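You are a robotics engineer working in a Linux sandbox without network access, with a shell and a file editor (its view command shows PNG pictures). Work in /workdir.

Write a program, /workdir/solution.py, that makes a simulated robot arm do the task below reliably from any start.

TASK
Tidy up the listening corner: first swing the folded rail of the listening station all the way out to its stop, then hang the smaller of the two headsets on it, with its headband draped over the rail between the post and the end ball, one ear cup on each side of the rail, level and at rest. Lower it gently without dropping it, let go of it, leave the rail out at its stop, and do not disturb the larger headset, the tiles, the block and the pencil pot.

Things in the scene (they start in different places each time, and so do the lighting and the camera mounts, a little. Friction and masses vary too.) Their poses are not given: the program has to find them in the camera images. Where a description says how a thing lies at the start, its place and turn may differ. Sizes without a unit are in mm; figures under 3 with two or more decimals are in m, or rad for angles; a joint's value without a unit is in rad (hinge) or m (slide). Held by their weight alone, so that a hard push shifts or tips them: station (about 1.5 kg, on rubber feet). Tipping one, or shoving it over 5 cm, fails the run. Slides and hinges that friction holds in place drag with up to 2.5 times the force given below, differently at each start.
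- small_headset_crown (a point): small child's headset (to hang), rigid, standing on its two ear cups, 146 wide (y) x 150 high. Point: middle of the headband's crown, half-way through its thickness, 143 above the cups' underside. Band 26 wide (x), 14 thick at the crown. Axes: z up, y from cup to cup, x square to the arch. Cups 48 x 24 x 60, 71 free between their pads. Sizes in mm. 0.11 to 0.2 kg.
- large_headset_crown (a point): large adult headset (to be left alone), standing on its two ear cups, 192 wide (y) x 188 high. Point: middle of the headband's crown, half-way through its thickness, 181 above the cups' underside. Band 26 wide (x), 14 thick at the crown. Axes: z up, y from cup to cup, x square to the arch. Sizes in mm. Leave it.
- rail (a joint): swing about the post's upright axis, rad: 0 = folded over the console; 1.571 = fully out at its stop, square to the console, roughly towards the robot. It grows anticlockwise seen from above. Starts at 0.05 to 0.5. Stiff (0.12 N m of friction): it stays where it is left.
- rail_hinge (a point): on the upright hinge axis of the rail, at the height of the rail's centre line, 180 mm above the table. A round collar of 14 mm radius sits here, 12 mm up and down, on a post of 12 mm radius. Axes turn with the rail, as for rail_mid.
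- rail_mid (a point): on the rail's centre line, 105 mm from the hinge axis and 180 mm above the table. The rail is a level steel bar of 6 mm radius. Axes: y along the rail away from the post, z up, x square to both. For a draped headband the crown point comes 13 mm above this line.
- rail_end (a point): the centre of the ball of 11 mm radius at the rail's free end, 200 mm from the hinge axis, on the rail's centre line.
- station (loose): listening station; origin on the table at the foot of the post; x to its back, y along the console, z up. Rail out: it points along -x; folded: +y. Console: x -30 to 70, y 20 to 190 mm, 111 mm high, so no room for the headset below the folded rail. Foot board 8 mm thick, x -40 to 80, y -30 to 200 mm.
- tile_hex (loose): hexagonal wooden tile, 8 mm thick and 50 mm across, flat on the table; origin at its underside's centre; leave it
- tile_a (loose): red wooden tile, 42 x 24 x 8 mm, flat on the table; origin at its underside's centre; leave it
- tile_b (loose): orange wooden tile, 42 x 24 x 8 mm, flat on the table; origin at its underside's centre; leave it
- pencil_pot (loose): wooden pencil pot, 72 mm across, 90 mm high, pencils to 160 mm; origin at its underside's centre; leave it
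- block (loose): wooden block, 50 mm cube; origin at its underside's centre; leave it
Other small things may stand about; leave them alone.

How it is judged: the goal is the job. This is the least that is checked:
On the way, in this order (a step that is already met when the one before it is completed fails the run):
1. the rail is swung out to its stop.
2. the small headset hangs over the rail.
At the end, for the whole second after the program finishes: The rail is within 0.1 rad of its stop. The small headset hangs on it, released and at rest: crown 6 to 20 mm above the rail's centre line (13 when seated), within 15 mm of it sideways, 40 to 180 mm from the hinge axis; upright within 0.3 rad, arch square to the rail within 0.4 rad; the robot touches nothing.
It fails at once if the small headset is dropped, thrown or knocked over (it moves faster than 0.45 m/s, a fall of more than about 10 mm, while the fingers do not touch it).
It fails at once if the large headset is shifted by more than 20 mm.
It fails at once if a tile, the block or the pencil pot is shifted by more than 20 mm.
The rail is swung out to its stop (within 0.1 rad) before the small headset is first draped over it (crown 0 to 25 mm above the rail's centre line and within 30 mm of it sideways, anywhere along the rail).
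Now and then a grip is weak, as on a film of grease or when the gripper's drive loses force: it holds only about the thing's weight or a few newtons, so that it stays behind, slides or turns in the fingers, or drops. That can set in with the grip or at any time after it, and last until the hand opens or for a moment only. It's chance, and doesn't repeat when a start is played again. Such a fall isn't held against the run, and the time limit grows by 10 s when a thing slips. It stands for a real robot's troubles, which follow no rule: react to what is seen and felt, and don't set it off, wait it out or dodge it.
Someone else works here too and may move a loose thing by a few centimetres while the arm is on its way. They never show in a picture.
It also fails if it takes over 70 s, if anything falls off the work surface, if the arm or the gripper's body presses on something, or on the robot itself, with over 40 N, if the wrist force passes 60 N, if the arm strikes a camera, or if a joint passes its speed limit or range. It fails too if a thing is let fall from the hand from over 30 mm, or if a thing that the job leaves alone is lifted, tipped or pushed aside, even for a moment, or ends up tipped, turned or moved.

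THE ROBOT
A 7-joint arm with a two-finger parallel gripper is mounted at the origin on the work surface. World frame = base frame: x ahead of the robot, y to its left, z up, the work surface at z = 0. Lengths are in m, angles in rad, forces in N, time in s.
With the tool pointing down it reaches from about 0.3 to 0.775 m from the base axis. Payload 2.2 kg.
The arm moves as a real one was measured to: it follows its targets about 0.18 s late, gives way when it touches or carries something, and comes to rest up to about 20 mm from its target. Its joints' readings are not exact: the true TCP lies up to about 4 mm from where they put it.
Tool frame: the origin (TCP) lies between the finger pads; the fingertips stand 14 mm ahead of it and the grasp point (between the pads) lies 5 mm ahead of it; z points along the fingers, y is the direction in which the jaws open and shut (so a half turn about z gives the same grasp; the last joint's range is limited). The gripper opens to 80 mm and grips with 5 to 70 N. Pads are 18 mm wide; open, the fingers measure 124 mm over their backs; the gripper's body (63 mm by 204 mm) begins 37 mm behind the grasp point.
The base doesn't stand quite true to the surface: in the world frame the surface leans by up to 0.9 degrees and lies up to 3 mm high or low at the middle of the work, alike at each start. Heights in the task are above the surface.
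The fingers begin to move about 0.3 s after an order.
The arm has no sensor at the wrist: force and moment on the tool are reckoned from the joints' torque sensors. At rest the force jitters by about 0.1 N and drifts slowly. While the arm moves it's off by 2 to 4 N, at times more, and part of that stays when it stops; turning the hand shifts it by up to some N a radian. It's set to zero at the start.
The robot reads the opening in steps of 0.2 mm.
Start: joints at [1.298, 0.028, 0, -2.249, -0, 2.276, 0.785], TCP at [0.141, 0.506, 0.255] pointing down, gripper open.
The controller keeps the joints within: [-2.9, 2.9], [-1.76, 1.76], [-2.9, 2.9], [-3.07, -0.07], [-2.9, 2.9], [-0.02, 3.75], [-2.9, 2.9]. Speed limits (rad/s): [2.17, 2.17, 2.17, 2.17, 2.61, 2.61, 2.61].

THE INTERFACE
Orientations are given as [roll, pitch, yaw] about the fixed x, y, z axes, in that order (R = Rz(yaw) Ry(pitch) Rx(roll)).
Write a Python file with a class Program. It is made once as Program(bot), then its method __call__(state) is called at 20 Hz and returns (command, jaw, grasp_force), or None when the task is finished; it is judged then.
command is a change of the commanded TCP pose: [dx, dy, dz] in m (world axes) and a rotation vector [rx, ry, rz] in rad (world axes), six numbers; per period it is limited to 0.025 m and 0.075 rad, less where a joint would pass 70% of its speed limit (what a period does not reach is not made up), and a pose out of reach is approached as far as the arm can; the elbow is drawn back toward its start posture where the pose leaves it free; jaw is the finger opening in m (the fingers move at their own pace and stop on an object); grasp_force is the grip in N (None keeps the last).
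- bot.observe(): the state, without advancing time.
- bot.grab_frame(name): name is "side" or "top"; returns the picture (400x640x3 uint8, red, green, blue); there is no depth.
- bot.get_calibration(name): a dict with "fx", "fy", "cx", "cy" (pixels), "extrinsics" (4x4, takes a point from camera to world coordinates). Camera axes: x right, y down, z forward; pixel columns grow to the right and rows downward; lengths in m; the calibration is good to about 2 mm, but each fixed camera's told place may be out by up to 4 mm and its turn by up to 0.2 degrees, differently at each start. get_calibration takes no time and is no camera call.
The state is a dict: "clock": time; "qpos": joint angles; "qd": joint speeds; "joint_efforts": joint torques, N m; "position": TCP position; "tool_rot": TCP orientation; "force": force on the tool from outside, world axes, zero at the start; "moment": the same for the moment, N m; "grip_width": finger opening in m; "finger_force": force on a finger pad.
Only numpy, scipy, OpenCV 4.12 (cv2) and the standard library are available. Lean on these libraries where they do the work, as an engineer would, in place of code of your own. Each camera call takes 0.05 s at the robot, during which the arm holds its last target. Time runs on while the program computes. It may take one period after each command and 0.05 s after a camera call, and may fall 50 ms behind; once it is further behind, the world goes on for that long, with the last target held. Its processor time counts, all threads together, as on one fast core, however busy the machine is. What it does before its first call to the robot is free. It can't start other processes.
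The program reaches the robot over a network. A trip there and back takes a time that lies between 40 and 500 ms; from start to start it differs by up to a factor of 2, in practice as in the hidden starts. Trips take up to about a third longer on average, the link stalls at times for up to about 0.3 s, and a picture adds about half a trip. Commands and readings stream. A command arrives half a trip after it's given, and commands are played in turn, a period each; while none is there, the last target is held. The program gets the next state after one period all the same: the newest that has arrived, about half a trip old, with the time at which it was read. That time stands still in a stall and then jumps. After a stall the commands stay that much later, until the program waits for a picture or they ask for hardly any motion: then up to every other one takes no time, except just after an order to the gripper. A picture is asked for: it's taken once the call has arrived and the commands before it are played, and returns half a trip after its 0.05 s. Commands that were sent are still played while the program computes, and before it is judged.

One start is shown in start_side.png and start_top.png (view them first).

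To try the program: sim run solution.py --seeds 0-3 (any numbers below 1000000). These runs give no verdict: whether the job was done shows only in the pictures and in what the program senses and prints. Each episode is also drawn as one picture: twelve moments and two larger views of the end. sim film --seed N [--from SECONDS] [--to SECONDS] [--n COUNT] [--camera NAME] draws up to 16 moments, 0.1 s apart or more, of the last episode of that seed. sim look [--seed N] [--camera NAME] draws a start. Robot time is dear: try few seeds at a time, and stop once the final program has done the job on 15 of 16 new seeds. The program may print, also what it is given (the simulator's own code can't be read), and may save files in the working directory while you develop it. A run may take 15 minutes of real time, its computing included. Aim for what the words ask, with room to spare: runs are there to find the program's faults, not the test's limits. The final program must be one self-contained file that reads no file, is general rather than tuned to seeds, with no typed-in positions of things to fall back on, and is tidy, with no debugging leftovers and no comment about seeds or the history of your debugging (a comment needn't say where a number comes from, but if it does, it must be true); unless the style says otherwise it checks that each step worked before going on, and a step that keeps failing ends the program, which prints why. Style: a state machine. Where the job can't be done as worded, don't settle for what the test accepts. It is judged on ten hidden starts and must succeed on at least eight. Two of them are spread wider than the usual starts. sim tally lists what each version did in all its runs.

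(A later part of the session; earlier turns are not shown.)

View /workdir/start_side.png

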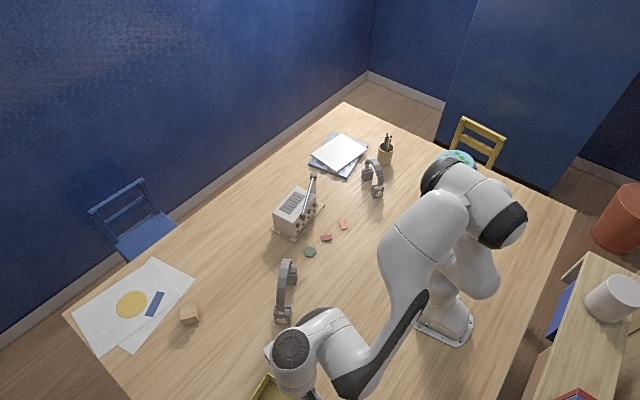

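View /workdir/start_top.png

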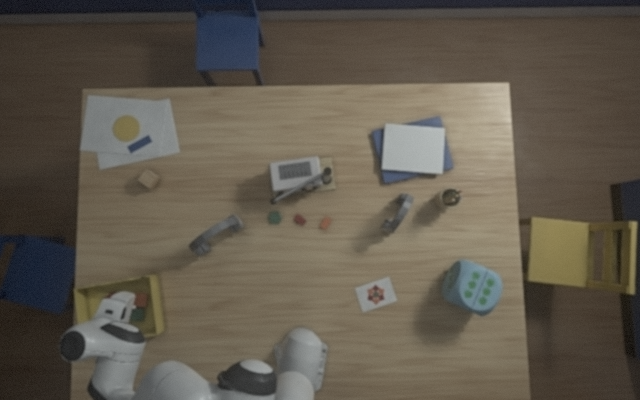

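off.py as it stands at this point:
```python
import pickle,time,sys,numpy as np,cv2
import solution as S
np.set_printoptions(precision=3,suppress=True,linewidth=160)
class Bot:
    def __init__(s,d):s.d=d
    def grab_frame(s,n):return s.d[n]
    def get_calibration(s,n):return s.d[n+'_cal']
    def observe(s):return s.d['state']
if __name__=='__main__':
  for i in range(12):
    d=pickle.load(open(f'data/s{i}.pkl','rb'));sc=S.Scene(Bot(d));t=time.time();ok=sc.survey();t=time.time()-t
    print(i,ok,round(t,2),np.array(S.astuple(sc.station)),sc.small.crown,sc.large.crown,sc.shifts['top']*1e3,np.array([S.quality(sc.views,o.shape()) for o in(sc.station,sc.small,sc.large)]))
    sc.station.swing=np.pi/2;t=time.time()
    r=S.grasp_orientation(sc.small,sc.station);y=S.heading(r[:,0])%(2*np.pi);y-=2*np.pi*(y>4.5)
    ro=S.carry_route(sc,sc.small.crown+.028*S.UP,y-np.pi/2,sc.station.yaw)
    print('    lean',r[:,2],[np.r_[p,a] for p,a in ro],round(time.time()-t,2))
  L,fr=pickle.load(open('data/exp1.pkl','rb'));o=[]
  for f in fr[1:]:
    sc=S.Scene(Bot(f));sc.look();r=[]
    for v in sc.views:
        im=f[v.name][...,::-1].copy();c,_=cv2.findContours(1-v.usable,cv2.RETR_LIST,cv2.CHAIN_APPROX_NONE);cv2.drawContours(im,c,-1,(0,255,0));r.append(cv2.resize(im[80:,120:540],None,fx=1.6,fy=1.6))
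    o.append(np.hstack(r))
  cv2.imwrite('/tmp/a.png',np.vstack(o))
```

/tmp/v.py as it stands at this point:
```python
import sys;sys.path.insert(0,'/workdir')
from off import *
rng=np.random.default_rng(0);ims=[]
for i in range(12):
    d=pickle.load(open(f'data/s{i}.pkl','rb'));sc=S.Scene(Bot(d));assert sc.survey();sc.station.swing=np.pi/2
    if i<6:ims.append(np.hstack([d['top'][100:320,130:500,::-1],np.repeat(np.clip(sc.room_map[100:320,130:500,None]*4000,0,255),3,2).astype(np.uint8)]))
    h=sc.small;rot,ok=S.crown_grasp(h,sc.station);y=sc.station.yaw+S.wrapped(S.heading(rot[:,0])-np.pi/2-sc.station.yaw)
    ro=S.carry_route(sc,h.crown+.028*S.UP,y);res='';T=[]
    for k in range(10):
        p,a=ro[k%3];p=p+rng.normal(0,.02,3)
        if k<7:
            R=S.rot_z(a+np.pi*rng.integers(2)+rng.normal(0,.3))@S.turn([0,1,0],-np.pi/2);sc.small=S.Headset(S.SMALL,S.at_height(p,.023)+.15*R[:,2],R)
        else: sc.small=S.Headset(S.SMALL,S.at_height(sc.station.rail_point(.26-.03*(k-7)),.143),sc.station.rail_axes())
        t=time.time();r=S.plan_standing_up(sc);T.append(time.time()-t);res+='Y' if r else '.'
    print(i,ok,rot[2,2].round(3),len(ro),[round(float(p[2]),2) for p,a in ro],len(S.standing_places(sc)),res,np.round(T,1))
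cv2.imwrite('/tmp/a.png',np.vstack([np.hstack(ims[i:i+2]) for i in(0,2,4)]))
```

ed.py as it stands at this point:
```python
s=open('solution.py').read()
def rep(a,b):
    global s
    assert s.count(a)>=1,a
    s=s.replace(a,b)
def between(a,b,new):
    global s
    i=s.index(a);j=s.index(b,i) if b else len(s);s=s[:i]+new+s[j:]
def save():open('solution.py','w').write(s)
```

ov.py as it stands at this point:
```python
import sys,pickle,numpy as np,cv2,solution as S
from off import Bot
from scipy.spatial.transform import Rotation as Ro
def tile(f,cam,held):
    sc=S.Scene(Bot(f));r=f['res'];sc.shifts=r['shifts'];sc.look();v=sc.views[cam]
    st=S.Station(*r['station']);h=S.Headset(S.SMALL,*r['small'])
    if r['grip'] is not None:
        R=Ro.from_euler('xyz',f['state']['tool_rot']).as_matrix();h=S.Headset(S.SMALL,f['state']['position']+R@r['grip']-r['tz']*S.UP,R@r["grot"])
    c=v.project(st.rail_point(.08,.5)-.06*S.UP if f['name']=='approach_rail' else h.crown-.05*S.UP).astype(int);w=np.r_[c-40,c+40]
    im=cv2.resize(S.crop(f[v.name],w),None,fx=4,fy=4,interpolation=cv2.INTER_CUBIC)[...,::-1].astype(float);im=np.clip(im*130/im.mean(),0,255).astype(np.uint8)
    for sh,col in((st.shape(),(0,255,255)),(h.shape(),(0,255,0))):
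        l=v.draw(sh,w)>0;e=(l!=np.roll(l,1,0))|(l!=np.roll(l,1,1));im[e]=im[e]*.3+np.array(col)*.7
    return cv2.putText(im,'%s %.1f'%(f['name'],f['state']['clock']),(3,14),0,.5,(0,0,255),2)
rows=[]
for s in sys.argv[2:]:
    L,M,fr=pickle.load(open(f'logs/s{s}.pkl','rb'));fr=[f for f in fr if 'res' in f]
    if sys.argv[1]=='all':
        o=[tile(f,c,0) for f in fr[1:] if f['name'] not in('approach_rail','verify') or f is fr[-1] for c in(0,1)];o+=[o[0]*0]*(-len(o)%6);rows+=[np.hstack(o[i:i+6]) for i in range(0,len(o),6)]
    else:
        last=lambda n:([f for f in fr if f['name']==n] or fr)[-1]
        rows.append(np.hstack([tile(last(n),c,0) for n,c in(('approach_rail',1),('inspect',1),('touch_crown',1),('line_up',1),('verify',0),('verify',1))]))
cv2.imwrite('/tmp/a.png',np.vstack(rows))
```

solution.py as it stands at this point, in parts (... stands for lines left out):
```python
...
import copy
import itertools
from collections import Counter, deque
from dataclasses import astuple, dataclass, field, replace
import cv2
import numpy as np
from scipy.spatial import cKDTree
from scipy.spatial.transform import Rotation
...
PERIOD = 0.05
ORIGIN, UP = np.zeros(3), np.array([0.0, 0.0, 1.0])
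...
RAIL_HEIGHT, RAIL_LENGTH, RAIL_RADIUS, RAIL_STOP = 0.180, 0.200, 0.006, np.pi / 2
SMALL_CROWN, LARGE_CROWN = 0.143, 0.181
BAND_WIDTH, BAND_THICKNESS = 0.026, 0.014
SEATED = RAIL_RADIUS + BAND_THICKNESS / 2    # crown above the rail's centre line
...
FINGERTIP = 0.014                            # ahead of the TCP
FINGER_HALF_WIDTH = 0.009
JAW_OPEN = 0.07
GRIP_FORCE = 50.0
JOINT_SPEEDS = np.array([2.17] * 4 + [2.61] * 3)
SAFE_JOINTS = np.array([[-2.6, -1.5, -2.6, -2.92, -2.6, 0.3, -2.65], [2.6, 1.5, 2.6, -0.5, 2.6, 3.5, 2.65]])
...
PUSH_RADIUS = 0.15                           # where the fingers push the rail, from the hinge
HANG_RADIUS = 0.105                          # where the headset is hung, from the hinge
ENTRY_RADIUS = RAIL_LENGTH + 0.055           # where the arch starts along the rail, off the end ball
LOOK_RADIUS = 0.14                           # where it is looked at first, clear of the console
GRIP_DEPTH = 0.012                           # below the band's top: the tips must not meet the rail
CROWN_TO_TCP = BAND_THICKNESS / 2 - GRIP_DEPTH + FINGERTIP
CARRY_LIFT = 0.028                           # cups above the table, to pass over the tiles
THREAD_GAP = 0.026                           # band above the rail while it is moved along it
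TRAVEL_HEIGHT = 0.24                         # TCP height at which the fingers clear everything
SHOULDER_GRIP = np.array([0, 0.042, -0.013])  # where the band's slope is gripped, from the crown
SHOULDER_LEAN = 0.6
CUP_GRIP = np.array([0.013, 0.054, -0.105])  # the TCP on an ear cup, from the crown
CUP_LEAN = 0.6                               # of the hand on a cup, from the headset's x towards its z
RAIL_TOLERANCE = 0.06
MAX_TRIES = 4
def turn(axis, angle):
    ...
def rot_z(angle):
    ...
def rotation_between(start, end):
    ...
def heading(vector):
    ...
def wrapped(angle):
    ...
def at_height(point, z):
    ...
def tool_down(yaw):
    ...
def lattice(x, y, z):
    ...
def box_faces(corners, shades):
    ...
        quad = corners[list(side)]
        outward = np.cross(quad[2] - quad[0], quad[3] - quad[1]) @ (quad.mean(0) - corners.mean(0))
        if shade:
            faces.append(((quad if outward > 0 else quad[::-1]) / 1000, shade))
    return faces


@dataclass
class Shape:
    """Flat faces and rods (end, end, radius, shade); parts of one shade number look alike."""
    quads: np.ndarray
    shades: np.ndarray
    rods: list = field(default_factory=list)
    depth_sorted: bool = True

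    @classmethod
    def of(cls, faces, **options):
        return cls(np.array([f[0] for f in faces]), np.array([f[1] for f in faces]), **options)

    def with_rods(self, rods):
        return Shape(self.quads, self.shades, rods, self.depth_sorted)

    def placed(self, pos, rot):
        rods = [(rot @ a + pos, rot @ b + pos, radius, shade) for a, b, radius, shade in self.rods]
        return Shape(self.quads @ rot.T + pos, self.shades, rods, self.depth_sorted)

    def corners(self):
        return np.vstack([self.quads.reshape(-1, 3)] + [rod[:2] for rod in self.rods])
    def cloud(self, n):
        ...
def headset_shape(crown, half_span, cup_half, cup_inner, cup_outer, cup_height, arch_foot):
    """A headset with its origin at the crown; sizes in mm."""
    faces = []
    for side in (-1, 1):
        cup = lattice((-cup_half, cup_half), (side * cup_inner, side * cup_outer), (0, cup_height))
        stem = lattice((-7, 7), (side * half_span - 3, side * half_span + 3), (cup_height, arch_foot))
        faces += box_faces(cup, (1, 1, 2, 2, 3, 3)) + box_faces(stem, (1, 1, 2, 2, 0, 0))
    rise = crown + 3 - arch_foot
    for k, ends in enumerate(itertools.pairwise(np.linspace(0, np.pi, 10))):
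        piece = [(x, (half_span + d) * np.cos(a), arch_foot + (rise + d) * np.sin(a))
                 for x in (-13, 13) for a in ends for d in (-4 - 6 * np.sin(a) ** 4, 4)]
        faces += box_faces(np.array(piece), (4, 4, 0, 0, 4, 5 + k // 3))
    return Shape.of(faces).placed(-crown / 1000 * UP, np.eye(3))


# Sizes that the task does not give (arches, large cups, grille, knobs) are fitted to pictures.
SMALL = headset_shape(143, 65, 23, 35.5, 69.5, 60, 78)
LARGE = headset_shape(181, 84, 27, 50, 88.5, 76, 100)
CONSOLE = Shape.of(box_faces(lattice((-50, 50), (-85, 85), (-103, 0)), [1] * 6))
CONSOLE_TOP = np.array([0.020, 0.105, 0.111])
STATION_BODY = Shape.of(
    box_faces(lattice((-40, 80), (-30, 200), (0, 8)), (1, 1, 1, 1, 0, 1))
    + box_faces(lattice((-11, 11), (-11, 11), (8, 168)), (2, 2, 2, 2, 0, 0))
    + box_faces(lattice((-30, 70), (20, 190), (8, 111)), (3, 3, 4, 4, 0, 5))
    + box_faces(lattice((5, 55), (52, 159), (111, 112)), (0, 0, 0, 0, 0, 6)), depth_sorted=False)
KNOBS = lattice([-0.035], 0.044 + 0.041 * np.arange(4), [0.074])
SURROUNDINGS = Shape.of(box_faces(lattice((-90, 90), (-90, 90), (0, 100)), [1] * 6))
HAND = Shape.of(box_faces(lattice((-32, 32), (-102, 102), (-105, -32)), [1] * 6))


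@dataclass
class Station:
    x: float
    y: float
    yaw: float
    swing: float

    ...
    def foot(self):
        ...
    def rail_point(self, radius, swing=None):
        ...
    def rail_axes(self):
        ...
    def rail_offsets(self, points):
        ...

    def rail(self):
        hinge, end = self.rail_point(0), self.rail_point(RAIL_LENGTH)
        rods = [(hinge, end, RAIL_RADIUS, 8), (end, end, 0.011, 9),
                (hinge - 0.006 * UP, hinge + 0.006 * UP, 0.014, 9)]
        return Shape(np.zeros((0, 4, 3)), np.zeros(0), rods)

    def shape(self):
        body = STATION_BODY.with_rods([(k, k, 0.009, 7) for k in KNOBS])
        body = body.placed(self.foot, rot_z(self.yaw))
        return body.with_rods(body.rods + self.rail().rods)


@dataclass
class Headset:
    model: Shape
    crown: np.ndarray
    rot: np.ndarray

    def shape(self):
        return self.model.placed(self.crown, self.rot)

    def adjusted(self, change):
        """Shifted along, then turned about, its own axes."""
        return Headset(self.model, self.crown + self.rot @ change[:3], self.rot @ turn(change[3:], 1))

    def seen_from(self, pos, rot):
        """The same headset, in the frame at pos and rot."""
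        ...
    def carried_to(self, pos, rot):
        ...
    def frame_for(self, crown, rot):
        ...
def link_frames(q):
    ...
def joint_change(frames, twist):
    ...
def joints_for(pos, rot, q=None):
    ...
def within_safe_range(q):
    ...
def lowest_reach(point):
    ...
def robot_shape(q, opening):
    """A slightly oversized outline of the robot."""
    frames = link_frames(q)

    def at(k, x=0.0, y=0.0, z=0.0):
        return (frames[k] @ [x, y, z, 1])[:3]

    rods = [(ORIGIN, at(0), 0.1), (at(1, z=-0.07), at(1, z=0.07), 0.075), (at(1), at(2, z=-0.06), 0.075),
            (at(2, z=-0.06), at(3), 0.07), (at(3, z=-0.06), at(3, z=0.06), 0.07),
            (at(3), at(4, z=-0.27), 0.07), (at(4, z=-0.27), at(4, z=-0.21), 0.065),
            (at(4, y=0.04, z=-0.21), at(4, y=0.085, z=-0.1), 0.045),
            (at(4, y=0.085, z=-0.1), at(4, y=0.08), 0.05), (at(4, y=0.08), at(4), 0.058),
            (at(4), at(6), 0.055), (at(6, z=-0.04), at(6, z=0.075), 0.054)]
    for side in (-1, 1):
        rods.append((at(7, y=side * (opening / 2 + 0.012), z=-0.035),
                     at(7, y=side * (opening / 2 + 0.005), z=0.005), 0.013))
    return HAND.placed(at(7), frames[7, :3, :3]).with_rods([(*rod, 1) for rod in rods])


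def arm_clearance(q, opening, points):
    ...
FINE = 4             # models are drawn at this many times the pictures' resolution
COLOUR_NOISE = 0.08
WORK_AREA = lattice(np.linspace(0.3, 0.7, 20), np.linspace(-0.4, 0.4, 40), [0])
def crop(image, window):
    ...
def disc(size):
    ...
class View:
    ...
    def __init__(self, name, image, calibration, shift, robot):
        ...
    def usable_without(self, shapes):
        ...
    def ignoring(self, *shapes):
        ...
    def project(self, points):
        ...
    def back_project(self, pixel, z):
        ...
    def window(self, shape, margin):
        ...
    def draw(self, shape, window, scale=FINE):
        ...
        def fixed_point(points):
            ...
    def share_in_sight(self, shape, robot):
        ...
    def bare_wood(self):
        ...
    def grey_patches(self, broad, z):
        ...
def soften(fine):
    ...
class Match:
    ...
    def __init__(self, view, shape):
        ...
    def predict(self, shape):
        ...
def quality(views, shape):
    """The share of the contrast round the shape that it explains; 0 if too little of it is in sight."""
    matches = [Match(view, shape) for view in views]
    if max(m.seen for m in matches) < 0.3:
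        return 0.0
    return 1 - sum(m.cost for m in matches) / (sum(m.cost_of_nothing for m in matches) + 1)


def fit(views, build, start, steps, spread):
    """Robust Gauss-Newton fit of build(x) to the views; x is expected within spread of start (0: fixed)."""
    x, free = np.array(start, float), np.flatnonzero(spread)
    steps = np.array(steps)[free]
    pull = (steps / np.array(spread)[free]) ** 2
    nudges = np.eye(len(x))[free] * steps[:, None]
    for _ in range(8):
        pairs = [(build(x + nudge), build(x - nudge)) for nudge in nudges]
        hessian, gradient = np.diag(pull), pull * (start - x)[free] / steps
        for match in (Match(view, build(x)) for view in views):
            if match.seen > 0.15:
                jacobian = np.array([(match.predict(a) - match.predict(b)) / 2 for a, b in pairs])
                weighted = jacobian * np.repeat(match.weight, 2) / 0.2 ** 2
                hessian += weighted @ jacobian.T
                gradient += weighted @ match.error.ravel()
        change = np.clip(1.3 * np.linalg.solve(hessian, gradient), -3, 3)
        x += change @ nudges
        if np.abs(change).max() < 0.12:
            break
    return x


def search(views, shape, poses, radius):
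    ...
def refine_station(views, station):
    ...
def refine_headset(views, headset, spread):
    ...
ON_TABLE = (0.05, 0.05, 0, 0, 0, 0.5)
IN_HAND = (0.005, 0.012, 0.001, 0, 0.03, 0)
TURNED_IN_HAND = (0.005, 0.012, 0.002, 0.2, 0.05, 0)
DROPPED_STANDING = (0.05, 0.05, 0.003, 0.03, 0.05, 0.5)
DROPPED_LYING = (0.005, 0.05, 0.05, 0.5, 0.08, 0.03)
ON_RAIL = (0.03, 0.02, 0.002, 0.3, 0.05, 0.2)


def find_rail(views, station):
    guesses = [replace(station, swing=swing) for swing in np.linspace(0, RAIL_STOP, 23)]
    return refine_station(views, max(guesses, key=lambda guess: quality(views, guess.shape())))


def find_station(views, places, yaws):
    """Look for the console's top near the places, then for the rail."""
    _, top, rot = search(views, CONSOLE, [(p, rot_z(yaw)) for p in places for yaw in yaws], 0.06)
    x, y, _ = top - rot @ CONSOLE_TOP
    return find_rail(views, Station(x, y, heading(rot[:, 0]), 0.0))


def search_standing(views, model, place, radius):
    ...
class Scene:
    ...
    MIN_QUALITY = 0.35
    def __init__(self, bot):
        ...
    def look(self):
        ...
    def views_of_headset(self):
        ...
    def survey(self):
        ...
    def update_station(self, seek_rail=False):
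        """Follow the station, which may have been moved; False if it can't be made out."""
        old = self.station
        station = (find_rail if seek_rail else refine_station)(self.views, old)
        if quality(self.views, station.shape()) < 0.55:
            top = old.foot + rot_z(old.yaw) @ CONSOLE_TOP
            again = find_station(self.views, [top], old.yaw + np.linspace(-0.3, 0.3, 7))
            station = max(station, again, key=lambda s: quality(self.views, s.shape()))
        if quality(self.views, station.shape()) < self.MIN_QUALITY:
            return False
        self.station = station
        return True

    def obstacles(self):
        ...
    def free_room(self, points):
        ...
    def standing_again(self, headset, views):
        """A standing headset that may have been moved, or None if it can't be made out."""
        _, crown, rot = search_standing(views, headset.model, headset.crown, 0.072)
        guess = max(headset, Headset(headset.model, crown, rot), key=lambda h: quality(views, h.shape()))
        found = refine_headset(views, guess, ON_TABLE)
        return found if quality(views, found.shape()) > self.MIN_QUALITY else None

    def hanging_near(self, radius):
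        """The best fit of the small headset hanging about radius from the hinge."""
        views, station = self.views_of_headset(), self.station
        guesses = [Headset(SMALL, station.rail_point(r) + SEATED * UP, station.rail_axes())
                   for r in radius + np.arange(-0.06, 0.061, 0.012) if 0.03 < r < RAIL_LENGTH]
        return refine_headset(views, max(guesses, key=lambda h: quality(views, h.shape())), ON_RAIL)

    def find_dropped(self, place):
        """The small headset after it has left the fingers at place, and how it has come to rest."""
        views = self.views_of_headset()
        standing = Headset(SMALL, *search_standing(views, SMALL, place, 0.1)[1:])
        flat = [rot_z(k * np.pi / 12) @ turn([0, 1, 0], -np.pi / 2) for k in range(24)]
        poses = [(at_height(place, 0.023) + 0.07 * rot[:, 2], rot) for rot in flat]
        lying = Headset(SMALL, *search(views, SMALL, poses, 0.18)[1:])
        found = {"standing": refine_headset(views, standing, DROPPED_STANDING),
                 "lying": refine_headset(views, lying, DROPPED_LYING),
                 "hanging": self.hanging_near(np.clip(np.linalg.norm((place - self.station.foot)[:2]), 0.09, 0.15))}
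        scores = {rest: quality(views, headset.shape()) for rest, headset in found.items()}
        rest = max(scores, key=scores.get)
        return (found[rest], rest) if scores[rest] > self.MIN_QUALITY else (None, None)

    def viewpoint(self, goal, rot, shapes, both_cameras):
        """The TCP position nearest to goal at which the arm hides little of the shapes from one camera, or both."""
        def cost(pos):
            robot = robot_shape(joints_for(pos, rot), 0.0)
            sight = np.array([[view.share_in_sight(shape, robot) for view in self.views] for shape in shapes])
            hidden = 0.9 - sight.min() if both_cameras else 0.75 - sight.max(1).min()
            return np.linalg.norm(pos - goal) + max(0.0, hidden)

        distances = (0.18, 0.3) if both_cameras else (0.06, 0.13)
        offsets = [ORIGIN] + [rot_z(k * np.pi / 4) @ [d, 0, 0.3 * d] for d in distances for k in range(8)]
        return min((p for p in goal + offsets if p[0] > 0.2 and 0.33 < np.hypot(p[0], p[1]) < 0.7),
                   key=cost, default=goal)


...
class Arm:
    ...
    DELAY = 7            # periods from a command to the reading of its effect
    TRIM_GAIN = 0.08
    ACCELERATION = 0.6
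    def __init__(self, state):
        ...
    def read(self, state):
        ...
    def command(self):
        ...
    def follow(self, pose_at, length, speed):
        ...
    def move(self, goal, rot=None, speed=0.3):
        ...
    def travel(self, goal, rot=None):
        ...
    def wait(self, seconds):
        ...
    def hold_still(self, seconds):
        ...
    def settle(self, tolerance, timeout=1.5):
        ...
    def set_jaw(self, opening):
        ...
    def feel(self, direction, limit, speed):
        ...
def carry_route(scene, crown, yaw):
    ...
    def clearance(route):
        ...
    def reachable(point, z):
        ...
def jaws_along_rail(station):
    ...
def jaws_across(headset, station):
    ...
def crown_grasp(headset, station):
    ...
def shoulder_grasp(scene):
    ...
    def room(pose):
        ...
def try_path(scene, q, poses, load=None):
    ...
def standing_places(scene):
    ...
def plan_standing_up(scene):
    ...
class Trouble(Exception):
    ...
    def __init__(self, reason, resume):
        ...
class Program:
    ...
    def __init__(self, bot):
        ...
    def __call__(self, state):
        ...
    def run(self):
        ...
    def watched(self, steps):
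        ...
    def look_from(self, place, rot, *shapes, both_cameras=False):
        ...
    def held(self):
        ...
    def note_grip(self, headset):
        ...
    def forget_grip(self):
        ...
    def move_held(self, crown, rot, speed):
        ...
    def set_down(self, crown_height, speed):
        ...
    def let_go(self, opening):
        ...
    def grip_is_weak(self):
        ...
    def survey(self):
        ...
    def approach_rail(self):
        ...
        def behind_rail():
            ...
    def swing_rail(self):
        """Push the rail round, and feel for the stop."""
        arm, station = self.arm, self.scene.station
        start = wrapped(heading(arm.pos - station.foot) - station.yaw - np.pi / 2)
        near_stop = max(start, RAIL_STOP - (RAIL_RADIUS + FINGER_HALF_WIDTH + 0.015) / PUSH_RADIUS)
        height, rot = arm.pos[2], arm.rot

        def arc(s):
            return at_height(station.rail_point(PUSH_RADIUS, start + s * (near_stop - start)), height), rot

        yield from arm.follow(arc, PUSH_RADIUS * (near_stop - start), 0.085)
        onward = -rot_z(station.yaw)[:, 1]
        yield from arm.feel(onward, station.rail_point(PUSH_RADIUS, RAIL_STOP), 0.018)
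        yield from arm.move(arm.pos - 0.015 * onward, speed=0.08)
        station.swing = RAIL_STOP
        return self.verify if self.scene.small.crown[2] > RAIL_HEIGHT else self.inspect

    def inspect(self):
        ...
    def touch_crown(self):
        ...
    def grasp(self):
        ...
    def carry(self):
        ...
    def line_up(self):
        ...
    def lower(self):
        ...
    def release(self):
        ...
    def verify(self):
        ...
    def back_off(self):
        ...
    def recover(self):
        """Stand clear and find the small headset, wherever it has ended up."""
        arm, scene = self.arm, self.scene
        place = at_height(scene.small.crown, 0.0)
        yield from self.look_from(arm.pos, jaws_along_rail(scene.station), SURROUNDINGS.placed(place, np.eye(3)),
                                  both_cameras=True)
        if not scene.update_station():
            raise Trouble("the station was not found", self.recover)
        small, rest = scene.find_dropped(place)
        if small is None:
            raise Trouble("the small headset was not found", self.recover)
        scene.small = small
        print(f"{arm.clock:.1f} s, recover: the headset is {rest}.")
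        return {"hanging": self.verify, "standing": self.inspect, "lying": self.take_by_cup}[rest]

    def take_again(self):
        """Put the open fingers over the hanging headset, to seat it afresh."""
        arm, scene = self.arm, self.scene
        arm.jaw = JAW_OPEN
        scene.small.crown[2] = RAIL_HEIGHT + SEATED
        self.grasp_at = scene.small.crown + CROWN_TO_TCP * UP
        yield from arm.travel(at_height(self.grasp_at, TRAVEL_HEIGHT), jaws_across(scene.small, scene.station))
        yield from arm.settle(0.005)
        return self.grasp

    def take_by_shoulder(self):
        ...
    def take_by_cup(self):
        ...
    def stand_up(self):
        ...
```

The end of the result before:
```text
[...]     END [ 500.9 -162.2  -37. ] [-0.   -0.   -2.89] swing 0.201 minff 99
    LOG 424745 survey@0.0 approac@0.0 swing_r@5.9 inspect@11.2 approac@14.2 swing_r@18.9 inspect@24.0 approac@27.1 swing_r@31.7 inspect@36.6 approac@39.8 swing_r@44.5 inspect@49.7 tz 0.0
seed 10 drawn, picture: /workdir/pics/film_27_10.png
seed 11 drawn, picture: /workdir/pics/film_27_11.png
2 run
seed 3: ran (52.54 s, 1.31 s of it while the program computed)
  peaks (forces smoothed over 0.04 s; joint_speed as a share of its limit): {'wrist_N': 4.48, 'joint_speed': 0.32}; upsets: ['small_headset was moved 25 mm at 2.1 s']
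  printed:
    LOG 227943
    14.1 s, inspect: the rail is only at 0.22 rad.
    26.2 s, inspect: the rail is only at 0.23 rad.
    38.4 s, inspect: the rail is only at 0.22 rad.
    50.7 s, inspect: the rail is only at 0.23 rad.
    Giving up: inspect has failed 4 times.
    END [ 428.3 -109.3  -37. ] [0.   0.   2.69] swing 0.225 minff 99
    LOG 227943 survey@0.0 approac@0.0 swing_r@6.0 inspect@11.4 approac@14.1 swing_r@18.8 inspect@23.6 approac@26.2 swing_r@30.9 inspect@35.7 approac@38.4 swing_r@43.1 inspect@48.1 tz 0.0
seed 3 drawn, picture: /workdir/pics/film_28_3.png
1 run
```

```bash
cd /workdir; cat > /tmp/v.py <<'E'
import sys;sys.path.insert(0,'/workdir')
from off import *
from dataclasses import replace
np.set_printoptions(precision=0,linewidth=220)
for s in range(12):
  L,M,fr=pickle.load(open(f'logs/s{s}.pkl','rb'))
  for nm in('survey','inspect'):
    f=[f for f in fr if f['name']==nm][0];r=f['res'];sc=S.Scene(Bot(f));sc.shifts=r['shifts'];sc.look();st=S.Station(*r['station'])
    m=[[S.Match(v,replace(st,swing=a).shape()) for v in sc.views] for a in np.linspace(0,np.pi/2,23)]
    g=np.array([sum(x.cost_of_nothing-x.cost for x in k) for k in m]);print(s,nm[:4],'%.2f'%(g.argmax()*np.pi/44),'%.2f'%st.swing,(g-np.median(g)).astype(int))
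E
OMP_NUM_THREADS=1 python3 /tmp/v.py
```

```text
0 surv 0.43 0.42 [-405 -671 -590 -476 -646 -110  978  410  130   70  -27  -42   15   23  113  139  110   88   32    0  -26  -51 -104]
0 insp 1.57 1.58 [-150 -382 -185 -157 -496 -801 -630 -307 -147    0   84  209  307  369  414  452  351  253  154  -50 -199  179 1083]
1 surv 0.21 0.20 [-185  -72  186  494  -36 -294 -303 -526 -742 -662 -530 -446 -172    0   89  157  140  186  213  229  230  214  230]
1 insp 1.57 1.58 [ -24   -4    0   -1  -16 -209 -235 -357 -472 -416 -303 -153  101  247  318  376  397  388  395  371  272  522  878]
2 surv 0.29 0.32 [-531 -454 -397    0  677  599 -122 -171 -180 -182 -162  -53  -54   -6   70  131  116  167  165  197  178  263  214]
2 insp 1.57 1.58 [-776 -757 -665 -409 -478 -574 -394 -122  -29   13   52  154  183  251  293  279  219  153   66 -109 -306    0  696]
3 surv 0.07 0.09 [ 121  694  185 -287 -666 -651 -516 -462 -449 -355 -250 -112  -11   23   11   -2    0   41   54   90  105   99   98]
3 insp 1.57 0.22 [-102 -111   -2   55  -16  -34 -191 -196 -157 -157    0   92  188  180  147  128  118   84   25  -31 -110   73  594]
4 surv 0.36 0.32 [ -26  -69   48  323  969 1044  319  156  103    2  -71   17  -43  -14    3  -31   -5  -34  -12   -7    9    0  -10]
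4 insp 1.57 1.58 [-264 -273 -158   38   41   26    0   69  111   58    3   36    0   31  -51   -4  -70 -134 -163 -250 -289   19  818]
5 surv 0.07 0.06 [ 885 1494  549  330 -170 -402 -385 -333 -332 -344 -232 -159  -58  -15   18    8  -33    0  140  293  350  337  263]
5 insp 1.57 1.59 [ 238  142  251  248    0 -152 -286 -236 -243 -280 -263 -179  -62   23   -2   56  -75  -52   42  100  128  343  744]
6 surv 0.50 0.50 [-108 -187   24   22 -264 -119  319  883  293  -47  -27  110  173  119  -51  -77    0   86  109  -22  -29    4  -30]
6 insp 1.57 1.59 [ -41 -163   52   49 -372 -500 -476 -484 -373 -363 -246  -63  105   89    0   46   81   87   67   -3  112  324  582]
7 surv 0.21 0.20 [ -71   -4  850 1417  413  190  268  174  115   48   44   10  -29    0   -9   -1    0  -47 -151 -206 -231 -172  -68]
7 insp 1.57 1.57 [-371 -265 -180 -346 -698 -426 -140    0  152  122  149  143  120  111  146   94   25  -99 -180 -143  -18  470  973]
8 surv 0.43 0.44 [-130 -137    0  207  268  563 1157  500 -207 -263 -135   58   14  -82 -104  -86  -28  -32  -37    9   40  161  131]
8 insp 1.57 1.57 [-102  -98   -4  154   90    3    0  -46  -70  -54  -45   24   22    0    5    4    7  -61  -87  -19  144  408  967]
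9 surv 0.36 0.38 [ 526  361  426  251  404 1204 1193  477  116    0 -140 -162  -52 -116  -28   -8  -10 -100  -70  -38   -5   75  181]
9 insp 1.57 1.56 [ -70  -13   26  -84 -176 -228 -336 -197  -45  -52   14   40  -79  -57    5   28    0   67   93  148  330  809 1189]
10 surv 0.29 0.30 [-420 -512 -427  -78  898  363   54   48   26  -13    0   99   95  101  104   74    4  -56  -63  -84  -87  -91 -121]
10 insp 1.57 1.08 [-251 -345 -112  -75 -108  -81  -92  -28   44   38   64  142  185  178  164  156  133   92    0  -84 -232 -103  514]
11 surv 0.07 0.13 [ 125  565  362   99 -196 -299 -256 -257 -256 -207 -231 -257 -145  -62  -27   37   31   78   68   29   74   34    0]
11 insp 1.57 0.21 [ -22  -35   74  167  -27 -206 -228 -139 -233 -151  -97 -136  -88    0    7   75  147  275  226   83   56  210  728]
```

```bash
cd /workdir; python3 - <<'E'
from ed import *
rep('''def fit(views''','''def likeliest(views, guesses):
    """The guess whose shape explains the most contrast."""
    def explained(guess):
        return sum(m.cost_of_nothing - m.cost for m in (Match(view, guess.shape()) for view in views))

    return max(guesses, key=explained)


def fit(views''')
between("def find_rail(","def find_station",'''def find_rail(views, station):
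    """Fit the station's body alone, then try the rail at every angle."""
    x, y, yaw = fit(views, lambda x: Station(*x, 0.0).body(), astuple(station)[:3],
                    (0.003, 0.003, 0.03), (0.05, 0.05, 0.3))
    return refine_station(views, likeliest(views, [Station(x, y, yaw, s) for s in np.linspace(0, RAIL_STOP, 28)]))


''')
between('''    def shape(self):
        body = STATION''','@dataclass\nclass Headset','''    def body(self):
        return STATION_BODY.placed(self.foot, rot_z(self.yaw))

    def shape(self):
        body = self.body()
        return replace(body, rods=body.rods + self.rail().rods)


''')
rep('''(0, 0, 0, 0, 0, 6)), depth_sorted=False)
KNOBS = lattice([-0.035], 0.044 + 0.041 * np.arange(4), [0.074])
''','''(0, 0, 0, 0, 0, 6)),
    rods=[(knob, knob, 0.009, 7) for knob in lattice([-0.035], 0.044 + 0.041 * np.arange(4), [0.074])],
    depth_sorted=False)
''')
between("    def with_rods","    def placed","")
rep("return HAND.placed(at(7), frames[7, :3, :3]).with_rods([(*rod, 1) for rod in rods])","return replace(HAND.placed(at(7), frames[7, :3, :3]), rods=[(*rod, 1) for rod in rods])")
rep("station = max(station, again, key=lambda s: quality(self.views, s.shape()))","station = likeliest(self.views, [station, again])")
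rep("""        guess = max(headset, Headset(headset.model, crown, rot), key=lambda h: quality(views, h.shape()))
        found = refine_headset(views, guess, ON_TABLE)""","""        found = refine_headset(views, likeliest(views, [headset, Headset(headset.model, crown, rot)]), ON_TABLE)""")
rep("max(guesses, key=lambda h: quality(views, h.shape())), ON_RAIL)","likeliest(views, guesses), ON_RAIL)")
between('''        found = {"standing"''',"    def viewpoint",'''        along = np.clip(self.station.rail_offsets(place)[0], 0.09, 0.15)
        found = [refine_headset(views, standing, DROPPED_STANDING), refine_headset(views, lying, DROPPED_LYING),
                 self.hanging_near(along)]
        found = [headset for headset in found if quality(views, headset.shape()) > self.MIN_QUALITY]
        return likeliest(views, found) if found else None

''')
rep("at place, and how it has come to rest.","at place: standing, lying or hanging, or None.")
rep("        small, rest = scene.find_dropped(place)","        small = scene.find_dropped(place)")
between('''        print(f"{arm.clock:.1f} s, recover: the headset is''',"    def take_again",'''        if small.hangs():
            return self.verify
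        return self.inspect if small.rot[2, 2] > 0.7 else self.take_by_cup

''')
rep("self.scene.small.crown[2] > RAIL_HEIGHT else","self.scene.small.hangs() else")
rep("    def adjusted(","    def hangs(self):\n        return self.model is SMALL and self.crown[2] > RAIL_HEIGHT\n\n    def adjusted(")
rep("self.model is SMALL and self.crown","self.crown")
save()
E
cat > reg.py <<'E'
from off import *
import glob
from dataclasses import replace
for fn in sorted(glob.glob('logs/s*.pkl')):
  L,M,fr=pickle.load(open(fn,'rb'));sc=S.Scene(Bot(fr[0]));t=time.time();ok=sc.survey();t=time.time()-t;a=np.array(S.astuple(sc.station));q=[S.quality(sc.views,o.shape()) for o in(sc.station,sc.small,sc.large)]
  sc.bot=Bot([f for f in fr if f['name']=='inspect'][0]);sc.look();sc.station.swing=np.pi/2;t1=time.time();ok2=sc.update_station(True)
  print(fn,ok,round(t,2),a,np.array(q),ok2,np.array(S.astuple(sc.station)),round(time.time()-t1,2))
E
OMP_NUM_THREADS=1 python3 reg.py
```

```text
logs/s0.pkl True 0.5 [ 0.649 -0.103 -0.305  0.422] [0.722 0.71  0.53 ] True [ 0.649 -0.103 -0.294  1.58 ] 0.13
logs/s1.pkl True 0.5 [0.698 0.009 0.116 0.203] [0.745 0.597 0.697] True [0.701 0.009 0.125 1.581] 0.18
logs/s10.pkl True 0.51 [ 0.636 -0.081 -0.243  0.296] [0.737 0.736 0.562] True [ 0.638 -0.088 -0.189  1.578] 0.12
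logs/s11.pkl True 0.51 [ 0.552 -0.155 -0.3    0.123] [0.641 0.736 0.54 ] True [ 0.558 -0.158 -0.282  1.582] 0.17
logs/s2.pkl True 0.48 [ 0.607 -0.014 -0.27   0.324] [0.74  0.555 0.683] True [ 0.61  -0.018 -0.241  1.582] 0.17
logs/s3.pkl True 0.48 [ 0.67  -0.087 -0.054  0.09 ] [0.75  0.691 0.534] True [ 0.672 -0.088 -0.042  1.588] 0.13
logs/s4.pkl True 0.49 [ 0.633 -0.073 -0.273  0.322] [0.74  0.693 0.515] True [ 0.634 -0.073 -0.266  1.584] 0.15
logs/s5.pkl True 0.49 [ 0.575 -0.054 -0.175  0.059] [0.74  0.704 0.6  ] True [ 0.576 -0.056 -0.164  1.59 ] 0.13
logs/s6.pkl True 0.54 [ 0.608 -0.177 -0.135  0.498] [0.689 0.558 0.657] True [ 0.609 -0.177 -0.13   1.596] 0.16
logs/s7.pkl True 0.52 [ 0.529  0.008 -0.202  0.199] [0.727 0.624 0.661] True [ 0.531  0.007 -0.183  1.572] 0.13
logs/s8.pkl True 0.49 [0.577 0.004 0.051 0.441] [0.769 0.747 0.49 ] True [0.578 0.002 0.059 1.574] 0.13
logs/s9.pkl True 0.47 [0.543 0.045 0.054 0.399] [0.717 0.676 0.667] True [0.543 0.041 0.104 1.572] 0.15
```

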